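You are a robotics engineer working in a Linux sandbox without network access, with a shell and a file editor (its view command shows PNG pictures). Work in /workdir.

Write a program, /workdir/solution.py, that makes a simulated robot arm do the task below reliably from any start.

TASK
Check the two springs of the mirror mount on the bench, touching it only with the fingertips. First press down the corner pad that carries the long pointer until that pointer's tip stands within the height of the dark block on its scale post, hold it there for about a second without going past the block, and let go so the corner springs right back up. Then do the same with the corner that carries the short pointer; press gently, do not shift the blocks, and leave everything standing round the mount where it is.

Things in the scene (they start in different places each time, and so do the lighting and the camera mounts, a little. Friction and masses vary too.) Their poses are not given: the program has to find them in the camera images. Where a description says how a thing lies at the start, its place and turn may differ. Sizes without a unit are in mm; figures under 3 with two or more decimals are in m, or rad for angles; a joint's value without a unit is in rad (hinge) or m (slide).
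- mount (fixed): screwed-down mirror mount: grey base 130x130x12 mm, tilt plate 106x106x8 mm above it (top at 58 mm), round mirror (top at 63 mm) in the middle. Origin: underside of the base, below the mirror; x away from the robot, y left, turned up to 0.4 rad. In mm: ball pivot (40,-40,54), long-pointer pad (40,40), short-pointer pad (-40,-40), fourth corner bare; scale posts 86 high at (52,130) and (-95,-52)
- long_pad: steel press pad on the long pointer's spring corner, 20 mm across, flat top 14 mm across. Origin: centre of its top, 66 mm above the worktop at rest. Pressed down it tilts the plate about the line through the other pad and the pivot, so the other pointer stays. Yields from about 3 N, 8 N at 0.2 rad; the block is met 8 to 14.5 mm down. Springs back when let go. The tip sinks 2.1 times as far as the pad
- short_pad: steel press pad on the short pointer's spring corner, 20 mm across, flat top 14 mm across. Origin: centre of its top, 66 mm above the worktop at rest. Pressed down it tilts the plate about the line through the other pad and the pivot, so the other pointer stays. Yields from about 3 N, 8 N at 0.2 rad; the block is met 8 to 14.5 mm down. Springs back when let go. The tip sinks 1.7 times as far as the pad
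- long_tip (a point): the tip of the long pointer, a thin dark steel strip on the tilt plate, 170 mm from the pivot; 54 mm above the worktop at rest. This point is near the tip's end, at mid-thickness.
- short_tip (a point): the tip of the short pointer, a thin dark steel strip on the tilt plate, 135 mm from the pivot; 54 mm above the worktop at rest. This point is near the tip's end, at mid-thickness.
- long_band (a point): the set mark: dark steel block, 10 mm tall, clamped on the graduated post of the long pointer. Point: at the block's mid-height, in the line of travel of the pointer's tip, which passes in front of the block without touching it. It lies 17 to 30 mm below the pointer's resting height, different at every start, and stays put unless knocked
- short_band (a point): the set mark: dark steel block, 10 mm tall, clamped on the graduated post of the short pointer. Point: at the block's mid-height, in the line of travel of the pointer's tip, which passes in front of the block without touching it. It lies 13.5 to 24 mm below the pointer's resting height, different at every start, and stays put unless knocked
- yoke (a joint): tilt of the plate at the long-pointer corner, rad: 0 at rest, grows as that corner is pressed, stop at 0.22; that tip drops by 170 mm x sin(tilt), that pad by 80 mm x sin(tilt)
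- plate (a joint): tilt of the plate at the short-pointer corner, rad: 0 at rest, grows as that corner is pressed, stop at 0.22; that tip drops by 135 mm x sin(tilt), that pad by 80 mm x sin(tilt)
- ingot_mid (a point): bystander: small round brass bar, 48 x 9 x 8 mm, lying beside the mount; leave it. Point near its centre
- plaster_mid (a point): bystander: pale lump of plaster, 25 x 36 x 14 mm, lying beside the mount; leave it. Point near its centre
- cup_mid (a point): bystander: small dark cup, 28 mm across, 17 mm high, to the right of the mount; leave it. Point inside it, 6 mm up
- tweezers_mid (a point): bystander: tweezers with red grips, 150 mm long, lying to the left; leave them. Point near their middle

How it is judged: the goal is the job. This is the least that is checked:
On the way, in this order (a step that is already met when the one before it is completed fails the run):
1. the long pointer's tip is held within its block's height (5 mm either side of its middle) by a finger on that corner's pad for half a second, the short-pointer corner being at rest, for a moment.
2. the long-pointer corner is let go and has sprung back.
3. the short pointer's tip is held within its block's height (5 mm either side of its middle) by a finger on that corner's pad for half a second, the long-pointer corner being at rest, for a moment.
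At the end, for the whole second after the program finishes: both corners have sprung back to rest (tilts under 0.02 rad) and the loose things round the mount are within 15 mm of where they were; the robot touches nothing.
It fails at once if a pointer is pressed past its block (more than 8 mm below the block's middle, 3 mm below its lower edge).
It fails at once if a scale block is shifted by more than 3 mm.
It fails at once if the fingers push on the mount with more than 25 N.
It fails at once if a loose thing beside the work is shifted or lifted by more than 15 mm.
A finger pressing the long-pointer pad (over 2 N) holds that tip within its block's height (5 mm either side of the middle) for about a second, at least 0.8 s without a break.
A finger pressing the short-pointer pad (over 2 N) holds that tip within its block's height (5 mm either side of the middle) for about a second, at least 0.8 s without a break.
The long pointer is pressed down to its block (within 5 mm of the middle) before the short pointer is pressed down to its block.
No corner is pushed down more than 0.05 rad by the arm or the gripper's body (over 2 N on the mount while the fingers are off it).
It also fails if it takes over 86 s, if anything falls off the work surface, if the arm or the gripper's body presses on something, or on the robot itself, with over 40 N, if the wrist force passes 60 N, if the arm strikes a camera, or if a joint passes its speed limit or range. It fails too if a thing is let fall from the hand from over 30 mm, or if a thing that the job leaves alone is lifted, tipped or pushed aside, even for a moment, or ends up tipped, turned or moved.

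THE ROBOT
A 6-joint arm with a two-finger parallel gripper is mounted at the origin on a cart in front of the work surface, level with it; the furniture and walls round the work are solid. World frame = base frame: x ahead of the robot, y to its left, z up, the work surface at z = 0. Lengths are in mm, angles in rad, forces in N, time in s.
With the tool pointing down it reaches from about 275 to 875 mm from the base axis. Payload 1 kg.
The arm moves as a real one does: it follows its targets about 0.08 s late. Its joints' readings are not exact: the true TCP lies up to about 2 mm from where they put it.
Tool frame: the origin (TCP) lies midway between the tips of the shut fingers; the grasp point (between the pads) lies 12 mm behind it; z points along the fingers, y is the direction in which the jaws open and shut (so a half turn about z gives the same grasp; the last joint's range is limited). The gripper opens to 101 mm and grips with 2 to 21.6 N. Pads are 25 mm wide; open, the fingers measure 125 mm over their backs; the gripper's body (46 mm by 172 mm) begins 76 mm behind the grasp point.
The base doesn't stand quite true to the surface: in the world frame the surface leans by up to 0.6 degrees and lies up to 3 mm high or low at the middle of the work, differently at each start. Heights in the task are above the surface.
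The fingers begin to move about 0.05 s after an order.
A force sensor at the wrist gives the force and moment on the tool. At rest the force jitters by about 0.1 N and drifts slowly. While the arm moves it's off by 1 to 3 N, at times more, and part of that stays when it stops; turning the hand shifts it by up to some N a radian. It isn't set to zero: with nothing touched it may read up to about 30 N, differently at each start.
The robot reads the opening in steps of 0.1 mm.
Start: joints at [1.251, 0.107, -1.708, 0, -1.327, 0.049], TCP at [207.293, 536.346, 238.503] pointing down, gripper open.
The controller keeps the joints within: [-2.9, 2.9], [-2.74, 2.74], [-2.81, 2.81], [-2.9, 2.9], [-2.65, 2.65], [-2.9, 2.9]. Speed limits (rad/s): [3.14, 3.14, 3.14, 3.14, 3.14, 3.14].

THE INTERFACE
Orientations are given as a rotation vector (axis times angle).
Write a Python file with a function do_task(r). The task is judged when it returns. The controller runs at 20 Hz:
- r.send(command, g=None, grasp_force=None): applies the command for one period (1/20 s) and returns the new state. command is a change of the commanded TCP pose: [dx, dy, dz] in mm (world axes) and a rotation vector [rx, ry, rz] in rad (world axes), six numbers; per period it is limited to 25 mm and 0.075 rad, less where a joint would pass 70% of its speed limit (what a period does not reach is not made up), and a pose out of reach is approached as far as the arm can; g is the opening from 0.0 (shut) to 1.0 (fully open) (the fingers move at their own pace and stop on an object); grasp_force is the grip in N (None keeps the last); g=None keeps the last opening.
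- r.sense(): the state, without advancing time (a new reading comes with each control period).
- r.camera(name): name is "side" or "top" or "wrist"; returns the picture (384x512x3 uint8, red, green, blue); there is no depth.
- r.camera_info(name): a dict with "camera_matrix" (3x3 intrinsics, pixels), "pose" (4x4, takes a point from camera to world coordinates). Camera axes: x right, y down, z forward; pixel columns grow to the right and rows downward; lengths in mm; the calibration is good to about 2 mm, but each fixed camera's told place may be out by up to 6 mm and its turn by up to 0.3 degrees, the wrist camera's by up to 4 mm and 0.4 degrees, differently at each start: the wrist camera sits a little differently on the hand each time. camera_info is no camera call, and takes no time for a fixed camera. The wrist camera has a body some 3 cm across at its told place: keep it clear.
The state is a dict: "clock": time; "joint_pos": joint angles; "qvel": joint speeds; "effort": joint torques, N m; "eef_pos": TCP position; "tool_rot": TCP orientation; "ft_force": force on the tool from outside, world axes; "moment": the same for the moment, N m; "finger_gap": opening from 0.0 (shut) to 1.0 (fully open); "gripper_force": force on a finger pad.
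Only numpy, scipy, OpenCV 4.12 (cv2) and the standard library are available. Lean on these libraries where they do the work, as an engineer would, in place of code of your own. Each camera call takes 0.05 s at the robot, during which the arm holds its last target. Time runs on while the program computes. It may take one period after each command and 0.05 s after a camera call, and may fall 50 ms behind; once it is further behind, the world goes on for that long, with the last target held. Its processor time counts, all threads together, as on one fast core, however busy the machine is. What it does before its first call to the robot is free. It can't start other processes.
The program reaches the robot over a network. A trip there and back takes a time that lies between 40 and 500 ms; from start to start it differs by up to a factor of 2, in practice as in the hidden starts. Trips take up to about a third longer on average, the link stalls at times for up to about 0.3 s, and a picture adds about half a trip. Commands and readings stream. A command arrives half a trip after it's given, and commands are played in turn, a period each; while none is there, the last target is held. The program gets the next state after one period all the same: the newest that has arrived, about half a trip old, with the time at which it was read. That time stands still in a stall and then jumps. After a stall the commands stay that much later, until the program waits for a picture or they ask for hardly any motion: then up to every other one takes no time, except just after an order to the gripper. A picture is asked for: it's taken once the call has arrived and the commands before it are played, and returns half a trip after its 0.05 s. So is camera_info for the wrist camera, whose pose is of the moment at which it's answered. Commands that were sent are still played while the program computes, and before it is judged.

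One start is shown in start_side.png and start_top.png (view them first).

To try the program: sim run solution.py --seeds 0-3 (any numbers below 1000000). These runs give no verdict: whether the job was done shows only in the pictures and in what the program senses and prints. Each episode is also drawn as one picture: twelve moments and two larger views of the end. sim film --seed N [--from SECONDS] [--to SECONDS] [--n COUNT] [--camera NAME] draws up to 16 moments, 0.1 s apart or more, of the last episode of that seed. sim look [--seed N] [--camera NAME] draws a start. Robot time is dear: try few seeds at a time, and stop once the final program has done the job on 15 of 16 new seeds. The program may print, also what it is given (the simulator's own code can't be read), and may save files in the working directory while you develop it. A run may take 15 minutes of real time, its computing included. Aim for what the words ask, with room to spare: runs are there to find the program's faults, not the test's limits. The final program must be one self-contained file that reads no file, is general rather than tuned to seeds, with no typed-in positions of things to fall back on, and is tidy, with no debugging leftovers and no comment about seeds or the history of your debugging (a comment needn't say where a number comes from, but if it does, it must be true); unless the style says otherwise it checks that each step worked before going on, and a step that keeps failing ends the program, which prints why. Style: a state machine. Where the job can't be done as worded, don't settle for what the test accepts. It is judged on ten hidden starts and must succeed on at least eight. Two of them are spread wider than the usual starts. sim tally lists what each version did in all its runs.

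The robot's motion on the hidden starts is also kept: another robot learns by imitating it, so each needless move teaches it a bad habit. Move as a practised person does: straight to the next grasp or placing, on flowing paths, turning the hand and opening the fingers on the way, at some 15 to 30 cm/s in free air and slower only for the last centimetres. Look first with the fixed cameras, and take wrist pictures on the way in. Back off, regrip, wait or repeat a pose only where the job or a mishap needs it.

View /workdir/start_side.png

View /workdir/start_top.png

```bash
cd /workdir; ls -la; sim --help; nproc; python3 -V
```

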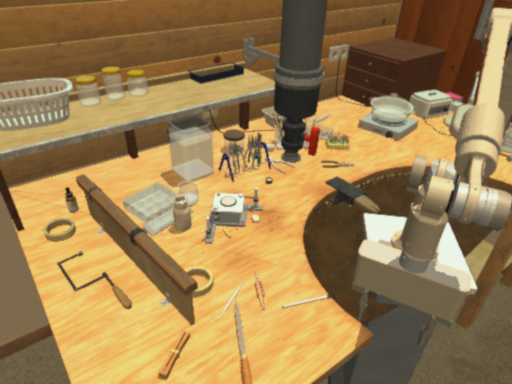

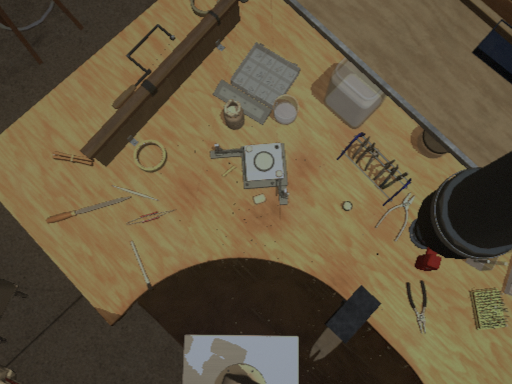

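```text
total 572
drwxr-xr-x  3 agent agent   4096 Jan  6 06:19 .
drwxr-xr-x 23 root  root    4096 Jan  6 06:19 ..
drwxr-xr-x  2 agent agent   4096 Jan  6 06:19 pics
-rw-r--r--  1 agent agent 287867 Jan  1  1970 start_side.png
-rw-r--r--  1 agent agent 279482 Jan  1  1970 start_top.png
usage: sim [-h] {run,look,film,tally} ...

positional arguments:
  {run,look,film,tally}

options:
  -h, --help            show this help message and exit
4
Python 3.13.15
```

```bash
cd /workdir; sim run --help; sim look --help; sim film --help; ls pics; cat > probe.py <<'E'
import numpy as np, cv2
def do_task(r):
    np.set_printoptions(precision=4,suppress=True)
    print(r.sense())
    for n in ("side","top","wrist"):
        print(n,r.camera_info(n))
        cv2.imwrite(f"p_{n}.png",r.camera(n)[:,:,::-1])
        print(r.sense()['clock'])
    for i in range(10): print(r.send([0]*6)['clock'])
E
sim run probe.py --seeds 0; ls . pics
python3 -c "
import cv2
a=cv2.imread('start_top.png')[120:230,190:320];b=cv2.imread('start_side.png')[160:270,170:300]
import numpy as np
cv2.imwrite('z.png',cv2.resize(np.hstack([a,b]),None,fx=6,fy=6,interpolation=cv2.INTER_CUBIC))"
```

View /workdir/z.png

```text
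usage: sim run [-h] [--seeds SEEDS] [--film] program

positional arguments:
  program

options:
  -h, --help     show this help message and exit
  --seeds SEEDS
  --film
usage: sim look [-h] [--seed SEED] [--camera CAMERA]

options:
  -h, --help       show this help message and exit
  --seed SEED
  --camera CAMERA
usage: sim film [-h] [--seed SEED] [--from START] [--to STOP] [--n N]
                [--camera CAMERA]

options:
  -h, --help       show this help message and exit
  --seed SEED
  --from START
  --to STOP
  --n N
  --camera CAMERA
seed 0: ran (3.07 s)
  peaks (forces smoothed over 0.04 s; joint_speed as a share of its limit): {'wrist_N': 0.34, 'joint_speed': 0.0}
  printed:
    {'clock': 0.0, 'joint_pos': array([ 1.2509,  0.1065, -1.7219,  0.0026, -1.3267,  0.049 ]), 'qvel': array([ 0.0023,  0.003 , -0.0068,  0.0017, -0.0011, -0.0004]), 'effort': array([ -0.0489, -16.9434,  13.6014,  -0.6351,  -0.0852,   0.0137]), 'eef_pos': array([204.6863, 530.7723, 231.0516]), 'tool_rot': array([ 2.5866,  1.7721, -0.0192]), 'ft_force': array([  8.1857,  15.9154, -26.6699]), 'moment': array([ 0.3995, -0.4928, -0.1706]), 'gripper_force': 0.0, 'finger_gap': 0.9994738931903911}
    side {'camera_matrix': array([[380.8273,   0.    , 252.4534],
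           [  0.    , 380.8273, 198.6132],
           [  0.    ,   0.    ,   1.    ]]), 'pose': array([[  -0.9924,   -0.0609,    0.1073,  382.392 ],
           [  -0.1228,    0.5685,   -0.8135, 1016.4459],
           [  -0.0114,   -0.8204,   -0.5716,  831.9427],
           [   0.    ,    0.    ,    0.    ,    1.    ]])}
    0.2333
    top {'camera_matrix': array([[502.1648,   0.    , 266.0354],
           [  0.    , 502.1648, 190.6935],
           [  0.    ,   0.    ,   1.    ]]), 'pose': array([[   0.0026,   -0.9841,    0.1775,  299.4276],
           [  -1.    ,   -0.002 ,    0.0037,  -42.3028],
           [  -0.0033,   -0.1775,   -0.9841, 1432.444 ],
           [   0.    ,    0.    ,    0.    ,    1.    ]])}
    0.55
    wrist {'camera_matrix': array([[354.0164,   0.    , 257.5251],
           [  0.    , 354.0164, 188.4975],
           [  0.    ,   0.    ,   1.    ]]), 'pose': array([[  0.9327,  -0.3439,  -0.1088, 221.0849],
           [ -0.3607,  -0.891 ,  -0.2759, 607.6058],
           [ -0.0021,   0.2965,  -0.955 , 377.7227],
           [  0.    ,   0.    ,   0.    ,   1.    ]])}
    1.075
    1.125
    1.175
    1.225
    1.275
    1.325
    1.375
    1.425
    1.475
    1.5167
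    1.575
seed 0 drawn, picture: /workdir/pics/film_1_0.png
1 run
.:
p_side.png
p_top.png
p_wrist.png
pics
probe.py
start_side.png
start_top.png

pics:
film_1_0.png
```

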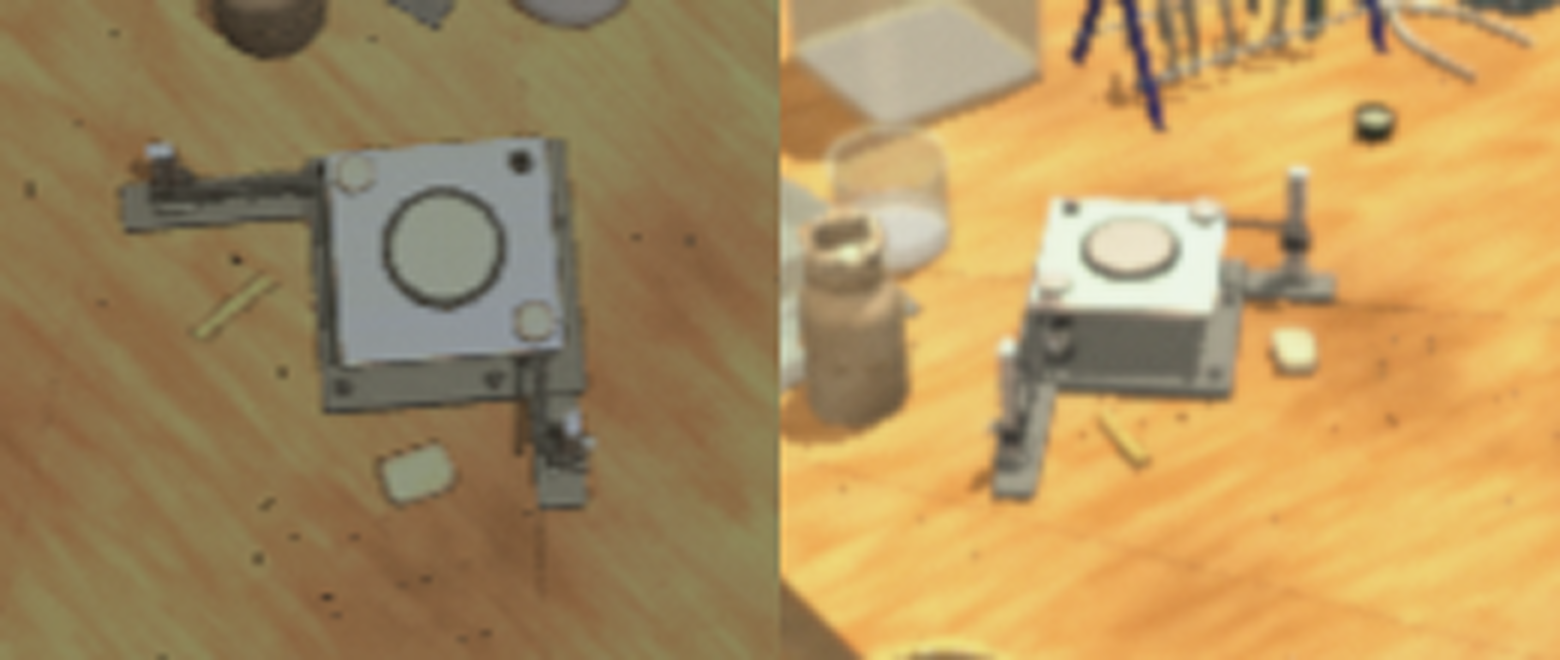

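```bash
cd /workdir; for s in 1 2 3 4 5 6; do sim look --seed $s --camera top;sim look --seed $s --camera side; done; ls pics
```

View /workdir/pics/film_1_0.png

View /workdir/p_wrist.png

```text
picture: /workdir/pics/look_1.png
picture: /workdir/pics/look_2.png
picture: /workdir/pics/look_3.png
picture: /workdir/pics/look_4.png
picture: /workdir/pics/look_5.png
picture: /workdir/pics/look_6.png
picture: /workdir/pics/look_7.png
picture: /workdir/pics/look_8.png
picture: /workdir/pics/look_9.png
picture: /workdir/pics/look_10.png
picture: /workdir/pics/look_11.png
picture: /workdir/pics/look_12.png
film_1_0.png
look_1.png
look_10.png
look_11.png
look_12.png
look_2.png
look_3.png
look_4.png
look_5.png
look_6.png
look_7.png
look_8.png
look_9.png
```

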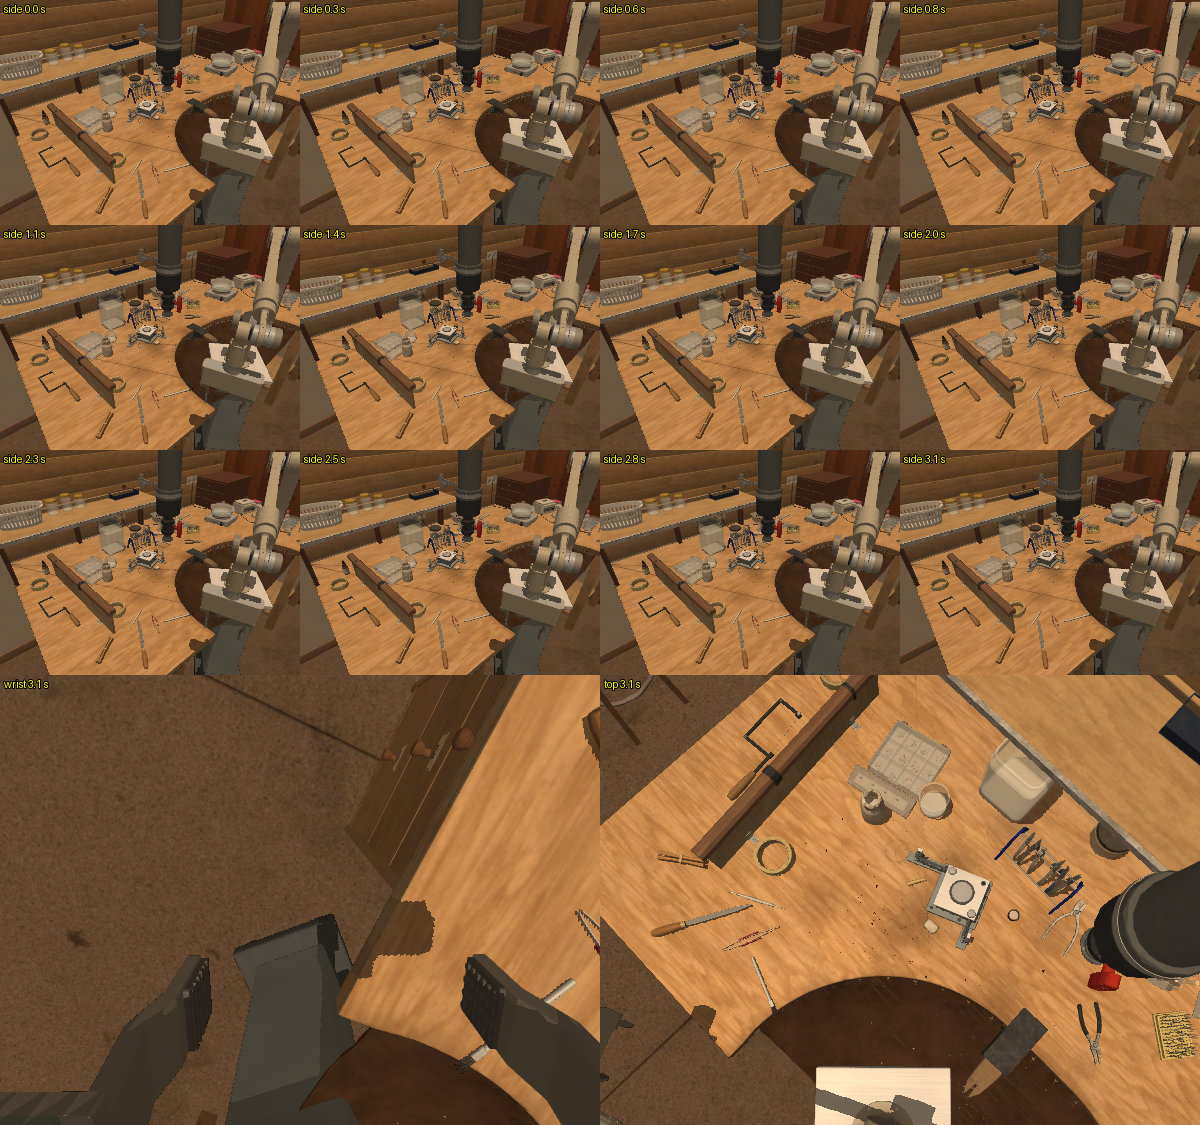

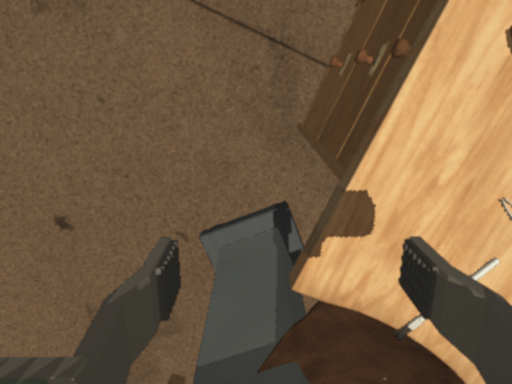

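```bash
cd /workdir; python3 -c "
import cv2,numpy as np
I=[cv2.imread(f'pics/look_{i}.png') for i in range(1,13)]
print(I[0].shape)
I=[cv2.resize(i,(512,384)) for i in I]
cv2.imwrite('z.png',np.vstack([np.hstack(I[k:k+4]) for k in (0,4,8)]))"
```

View /workdir/z.png

```text
(384, 512, 3)
```

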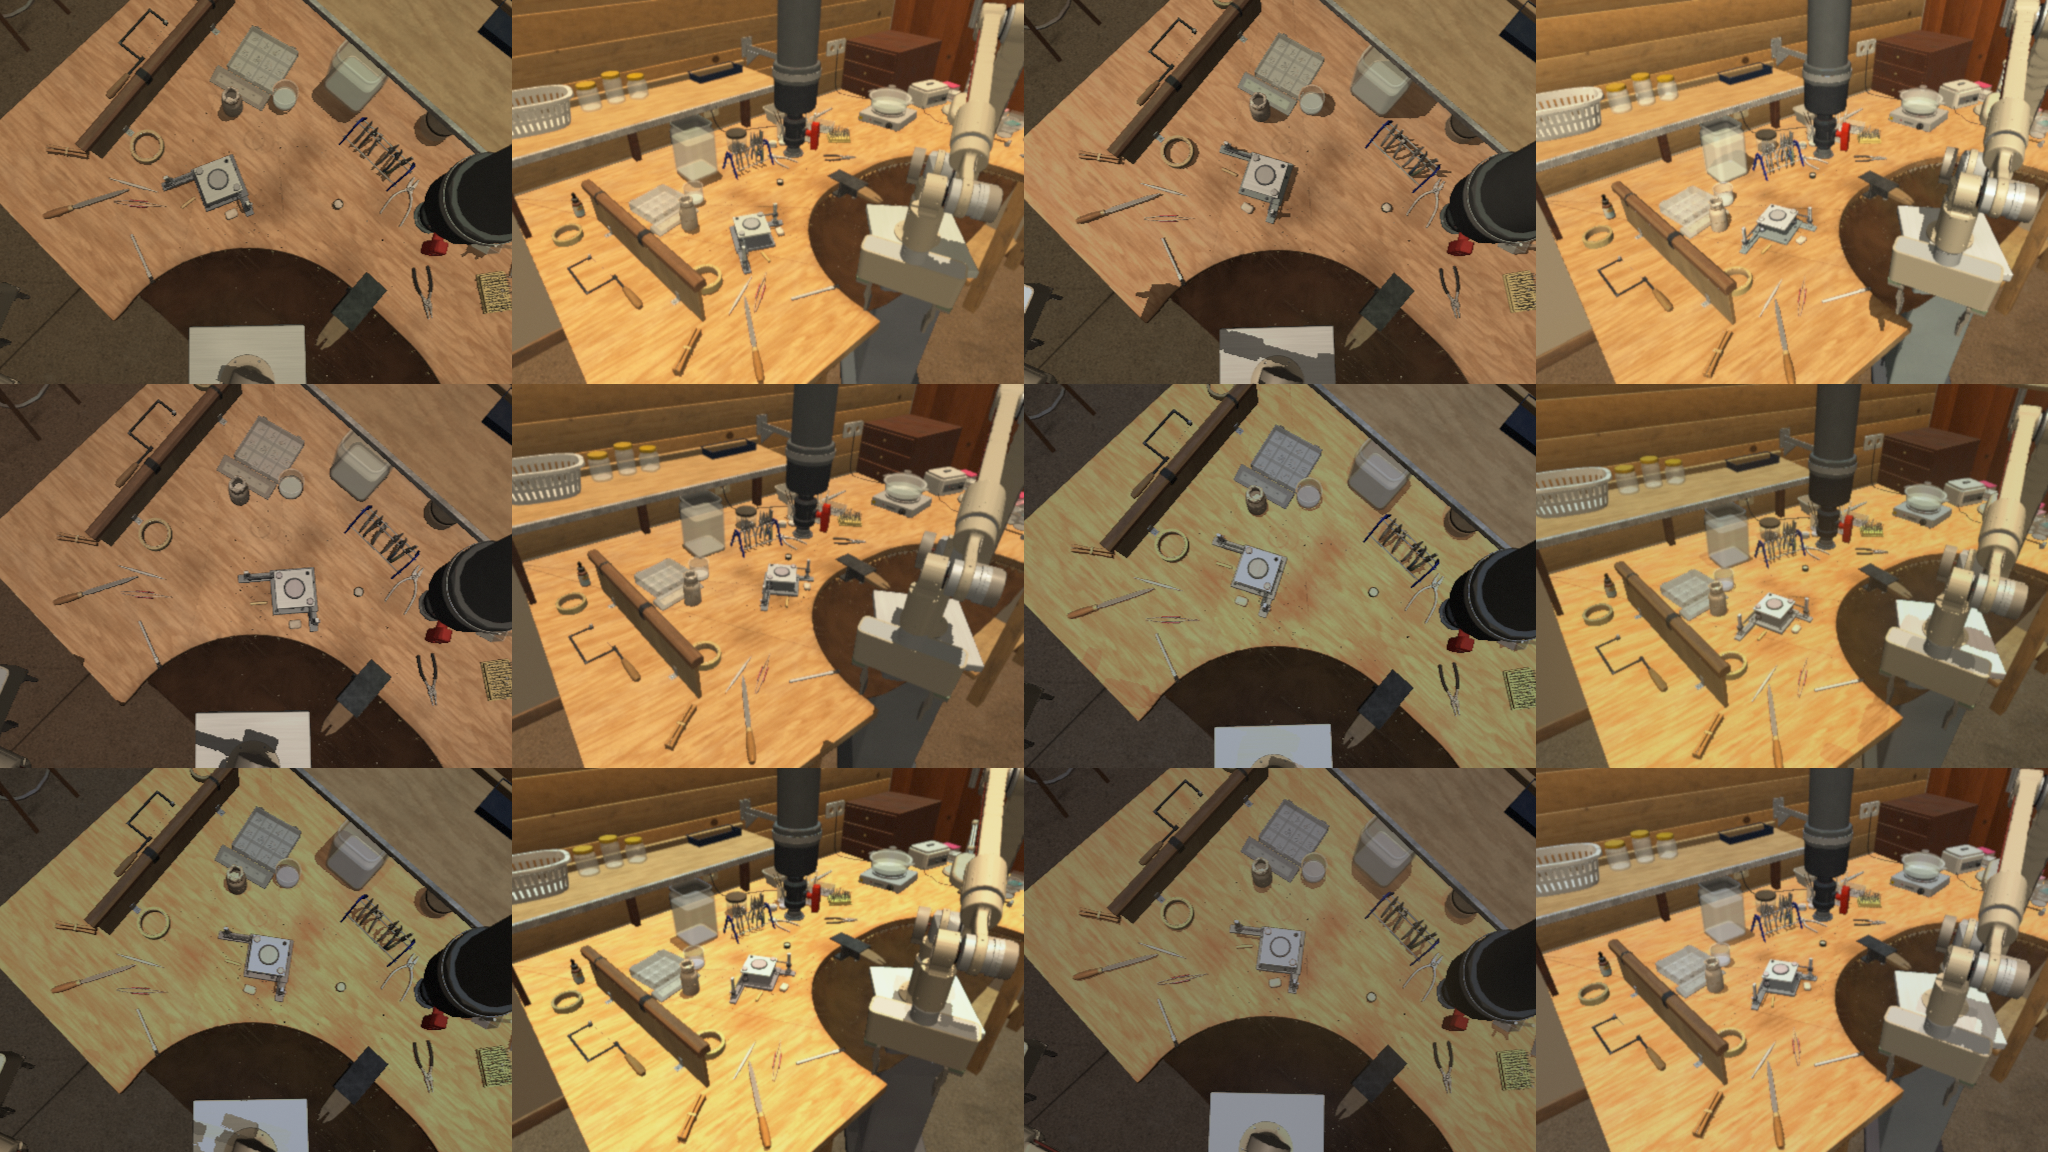

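```bash
cd /workdir; for s in 7 8 9 10 11 12 13 14 15 16 17 18 19 20 21 22 23 24; do sim look --seed $s --camera top >/dev/null; done
cat > coarse.py <<'E'
import numpy as np, cv2
def rz(a):
    c,s=np.cos(a),np.sin(a); return np.array([[c,-s,0],[s,c,0],[0,0,1.]])
def project(K,pose,P):
    q=(np.asarray(P,float)-pose[:3,3])@pose[:3,:3]
    return q[...,:2]/q[...,2:]*K[[0,1],[0,1]]+K[:2,2]
def sample(img,uv):
    uv=uv.astype(np.float32)
    return cv2.remap(img,uv[...,0],uv[...,1],cv2.INTER_LINEAR,borderMode=cv2.BORDER_REPLICATE)
def plate_template(yaw,step,half=62):
    g=np.arange(-half,half+.1,step/3)
    X,Y=np.meshgrid(g,g,indexing='ij')
    c,s=np.cos(yaw),np.sin(yaw); x,y=c*X+s*Y,-s*X+c*Y
    t=np.where(np.maximum(abs(x),abs(y))<53,1.,.45)
    rr=np.hypot(x,y); t[rr<29]=.3; t[rr<25]=.9
    t[np.hypot(x-40,y+40)<5]=.25
    return cv2.GaussianBlur(t.astype(np.float32),(0,0),2.0)[::3,::3]
def find(img,K,pose,step=2.):
    xs,ys=np.arange(250,880,step),np.arange(-400,400,step)
    X,Y=np.meshgrid(xs,ys,indexing='ij')
    flat=sample(img[:,:,2].astype(np.float32),project(K,pose,np.dstack([X,Y,np.full_like(X,60)])))
    best=[]
    for yaw in np.arange(-.75,.76,.05):
        m=cv2.matchTemplate(flat,plate_template(yaw,step),cv2.TM_CCOEFF_NORMED)
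        _,v,_,(j,i)=cv2.minMaxLoc(m)
        m2=m.copy(); m2[max(0,i-25):i+25,max(0,j-25):j+25]=0
        best.append((v,xs[i]+62,ys[j]+62,yaw,m2.max()))
    return max(best)
if __name__=="__main__":
    import time
    K=np.array([[502.16,0,266.03],[0,502.16,190.69],[0,0,1]])
    P=np.array([[0.0026,-0.9841,0.1775,299.4276],[-1,-0.002,0.0037,-42.3028],[-0.0033,-0.1775,-0.9841,1432.444],[0,0,0,1]])
    for f in ['p_top.png','start_top.png']+[f'pics/look_{i}.png' for i in [1,3,5,7,9,11]+list(range(13,31))]:
        t=time.time();print(f,np.round(find(cv2.imread(f)[:,:,::-1],K,P),2),round(time.time()-t,2))
E
python3 coarse.py
```

```text
p_top.png [ 9.10e-01  5.66e+02 -1.86e+02 -4.00e-01  4.20e-01] 0.3
start_top.png [ 9.10e-01  6.32e+02 -3.00e+01  1.00e-01  4.10e-01] 0.21
pics/look_1.png [9.2e-01 5.8e+02 9.8e+01 4.0e-01 4.3e-01] 0.19
pics/look_3.png [ 8.60e-01  5.92e+02  3.40e+01 -3.00e-01  4.20e-01] 0.17
pics/look_5.png [ 9.00e-01  5.10e+02 -1.14e+02  1.00e-01  4.10e-01] 0.16
pics/look_7.png [ 9.10e-01  5.66e+02  5.40e+01 -3.00e-01  4.20e-01] 0.15
pics/look_9.png [ 8.9e-01  5.6e+02 -4.4e+01 -1.5e-01  3.9e-01] 0.15
pics/look_11.png [ 8.80e-01  5.82e+02 -8.00e+00 -1.50e-01  3.70e-01] 0.15
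pics/look_13.png [ 9.00e-01  6.08e+02  7.80e+01 -2.00e-01  4.10e-01] 0.16
pics/look_14.png [9.20e-01 5.88e+02 6.80e+01 2.50e-01 4.10e-01] 0.2
pics/look_15.png [ 8.90e-01  6.14e+02 -7.00e+01  2.00e-01  4.30e-01] 0.17
pics/look_16.png [ 8.90e-01  5.74e+02  6.40e+01 -2.50e-01  4.20e-01] 0.15
pics/look_17.png [ 8.80e-01  5.46e+02 -2.60e+01 -4.00e-01  4.80e-01] 0.16
pics/look_18.png [ 8.90e-01  5.44e+02  2.80e+01 -3.00e-01  4.20e-01] 0.16
pics/look_19.png [ 9.1e-01  6.3e+02 -1.8e+01 -1.5e-01  3.9e-01] 0.15
pics/look_20.png [ 9.00e-01  5.94e+02 -4.00e+01  3.00e-01  4.20e-01] 0.15
pics/look_21.png [ 9.1e-01  5.9e+02  1.6e+01 -3.5e-01  4.1e-01] 0.16
pics/look_22.png [ 8.90e-01  5.68e+02  2.80e+01 -1.00e-01  3.70e-01] 0.16
pics/look_23.png [ 8.80e-01  6.26e+02 -8.00e+01 -1.00e-01  3.70e-01] 0.15
pics/look_24.png [ 8.80e-01  6.08e+02 -7.60e+01 -3.50e-01  4.20e-01] 0.16
pics/look_25.png [ 8.9e-01  5.8e+02  5.6e+01 -3.5e-01  4.2e-01] 0.16
pics/look_26.png [ 8.5e-01  5.8e+02 -9.6e+01  5.0e-02  3.9e-01] 0.16
pics/look_27.png [ 8.9e-01  5.5e+02  0.0e+00 -3.5e-01  4.3e-01] 0.16
pics/look_28.png [ 9.00e-01  6.52e+02 -1.00e+02  1.00e-01  4.10e-01] 0.16
pics/look_29.png [ 9.00e-01  6.38e+02  8.80e+01 -3.50e-01  4.20e-01] 0.17
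pics/look_30.png [ 8.90e-01  6.32e+02 -7.60e+01  0.00e+00  3.70e-01] 0.16
```

```bash
cd /workdir; mkdir -p d; (sed '/^if __name__/,$d' coarse.py; cat <<'E'
from scipy.spatial.transform import Rotation as Rot
import pickle
def down(a): return rz(a)@np.diag([1.,-1,-1])
def do_task(r):
    np.set_printoptions(precision=3,suppress=True)
    s=r.sense(); ci=r.camera_info('top'); top=r.camera('top')
    v,x,y,yaw,_=find(top,ci['camera_matrix'],ci['pose']); print(v,x,y,yaw)
    M=lambda p: rz(yaw)@np.array(p,float)+[x,y,0]
    cur=[np.array(s['eef_pos']),Rot.from_rotvec(s['tool_rot'])]
    def go(p,a,g=0.):
        R=Rot.from_matrix(down(a)); dr=(R*cur[1].inv()).as_rotvec(); dp=p-cur[0]
        n=int(max(np.linalg.norm(dp)/9,np.linalg.norm(dr)/.04,10))
        u=np.linspace(0,1,n+1); w=np.diff(3*u*u-2*u**3)
        for k in w: r.send(np.r_[dp*k,dr*k],g)
        cur[0],cur[1]=p,R
        for k in range(6): s=r.send([0]*6)
        return s
    out=[]
    for p,a in [((-20,110,150),125),((40,40,100),100),((40,40,100),130),((40,40,85),155),((-40,-40,100),130),((-40,-40,85),100)]:
        go(M(p),min(yaw+np.radians(a),2.6))
        im=r.camera('wrist'); c=r.camera_info('wrist'); s=r.send([0]*6)
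        print(M(p),s['eef_pos'],s['joint_pos'],s['ft_force'],s['finger_gap'])
        out.append((im,c,s))
    pickle.dump(((x,y,yaw),out),open(f'd/probe_{int(x)}.pkl','wb'))
E
) > probe.py; sim run probe.py --seeds 0; python3 -c "
import pickle,glob,cv2,numpy as np
m,o=pickle.load(open(glob.glob('d/probe*')[0],'rb'))
I=[cv2.resize(a[0][:,:,::-1],None,fx=1.3,fy=1.3) for a in o]
cv2.imwrite('z.png',np.vstack([np.hstack(I[:3]),np.hstack(I[3:])]))
from scipy.spatial.transform import Rotation as R
for im,c,s in o:
  T=np.eye(4);T[:3,:3]=R.from_rotvec(s['tool_rot']).as_matrix();T[:3,3]=s['eef_pos']
  print((np.linalg.inv(T)@c['pose']).round(3))
"
```

View /workdir/z.png

```text
seed 0: ran (14.2 s, 0.28 s of it while the program computed)
  peaks (forces smoothed over 0.04 s; joint_speed as a share of its limit): {'wrist_N': 1.63, 'joint_speed': 0.4}
  printed:
    0.9116495847702026 566.0 -186.0 -0.3999999999999997
    [590.415 -76.895 150.   ] [592.996 -71.112 157.468] [-0.079  0.223 -1.731  0.015 -1.19  -1.867] [  6.856  15.963 -26.935] 0.004248560651181258
    [ 618.419 -164.734  100.   ] [ 621.61  -159.064  108.054] [-0.213  0.369 -1.65   0.015 -1.12  -1.566] [  7.754  15.906 -26.91 ] 0.004248560651181258
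    [ 618.419 -164.734  100.   ] [ 621.051 -158.997  107.436] [-0.213  0.373 -1.645  0.014 -1.128 -2.089] [  7.124  15.726 -26.867] 0.004248560651181258
    [ 618.419 -164.734   85.   ] [ 620.963 -159.159   92.175] [-0.211  0.393 -1.65   0.01  -1.109 -2.522] [  6.312  15.134 -26.859] 0.004248560651181258
    [ 513.581 -207.266  100.   ] [ 516.158 -201.39   107.23 ] [-0.328  0.181 -1.881  0.014 -1.086 -2.204] [  6.797  15.94  -26.857] 0.004248560651181258
    [ 513.581 -207.266   85.   ] [ 516.134 -201.688   92.286] [-0.329  0.196 -1.896  0.016 -1.05  -1.683] [  7.78   16.113 -26.672] 0.004248560651181258
seed 0 drawn, picture: /workdir/pics/film_2_0.png
1 run
[[   0.      -0.959   -0.283   75.659]
 [   1.       0.      -0.     -12.675]
 [   0.      -0.283    0.959 -148.025]
 [   0.       0.       0.       1.   ]]
[[   0.      -0.959   -0.283   75.701]
 [   1.       0.      -0.     -12.665]
 [   0.      -0.283    0.959 -147.955]
 [   0.       0.       0.       1.   ]]
[[   0.      -0.959   -0.283   75.701]
 [   1.       0.       0.     -12.651]
 [   0.      -0.283    0.959 -148.043]
 [   0.       0.       0.       1.   ]]
[[   0.      -0.959   -0.283   75.681]
 [   1.       0.       0.     -12.637]
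 [   0.      -0.283    0.959 -148.044]
 [   0.       0.       0.       1.   ]]
[[   0.      -0.959   -0.283   75.609]
 [   1.       0.      -0.     -12.717]
 [   0.      -0.283    0.959 -148.064]
 [   0.       0.       0.       1.   ]]
[[   0.      -0.959   -0.283   75.696]
 [   1.       0.       0.     -12.627]
 [   0.      -0.283    0.959 -148.065]
 [   0.       0.       0.       1.   ]]
```

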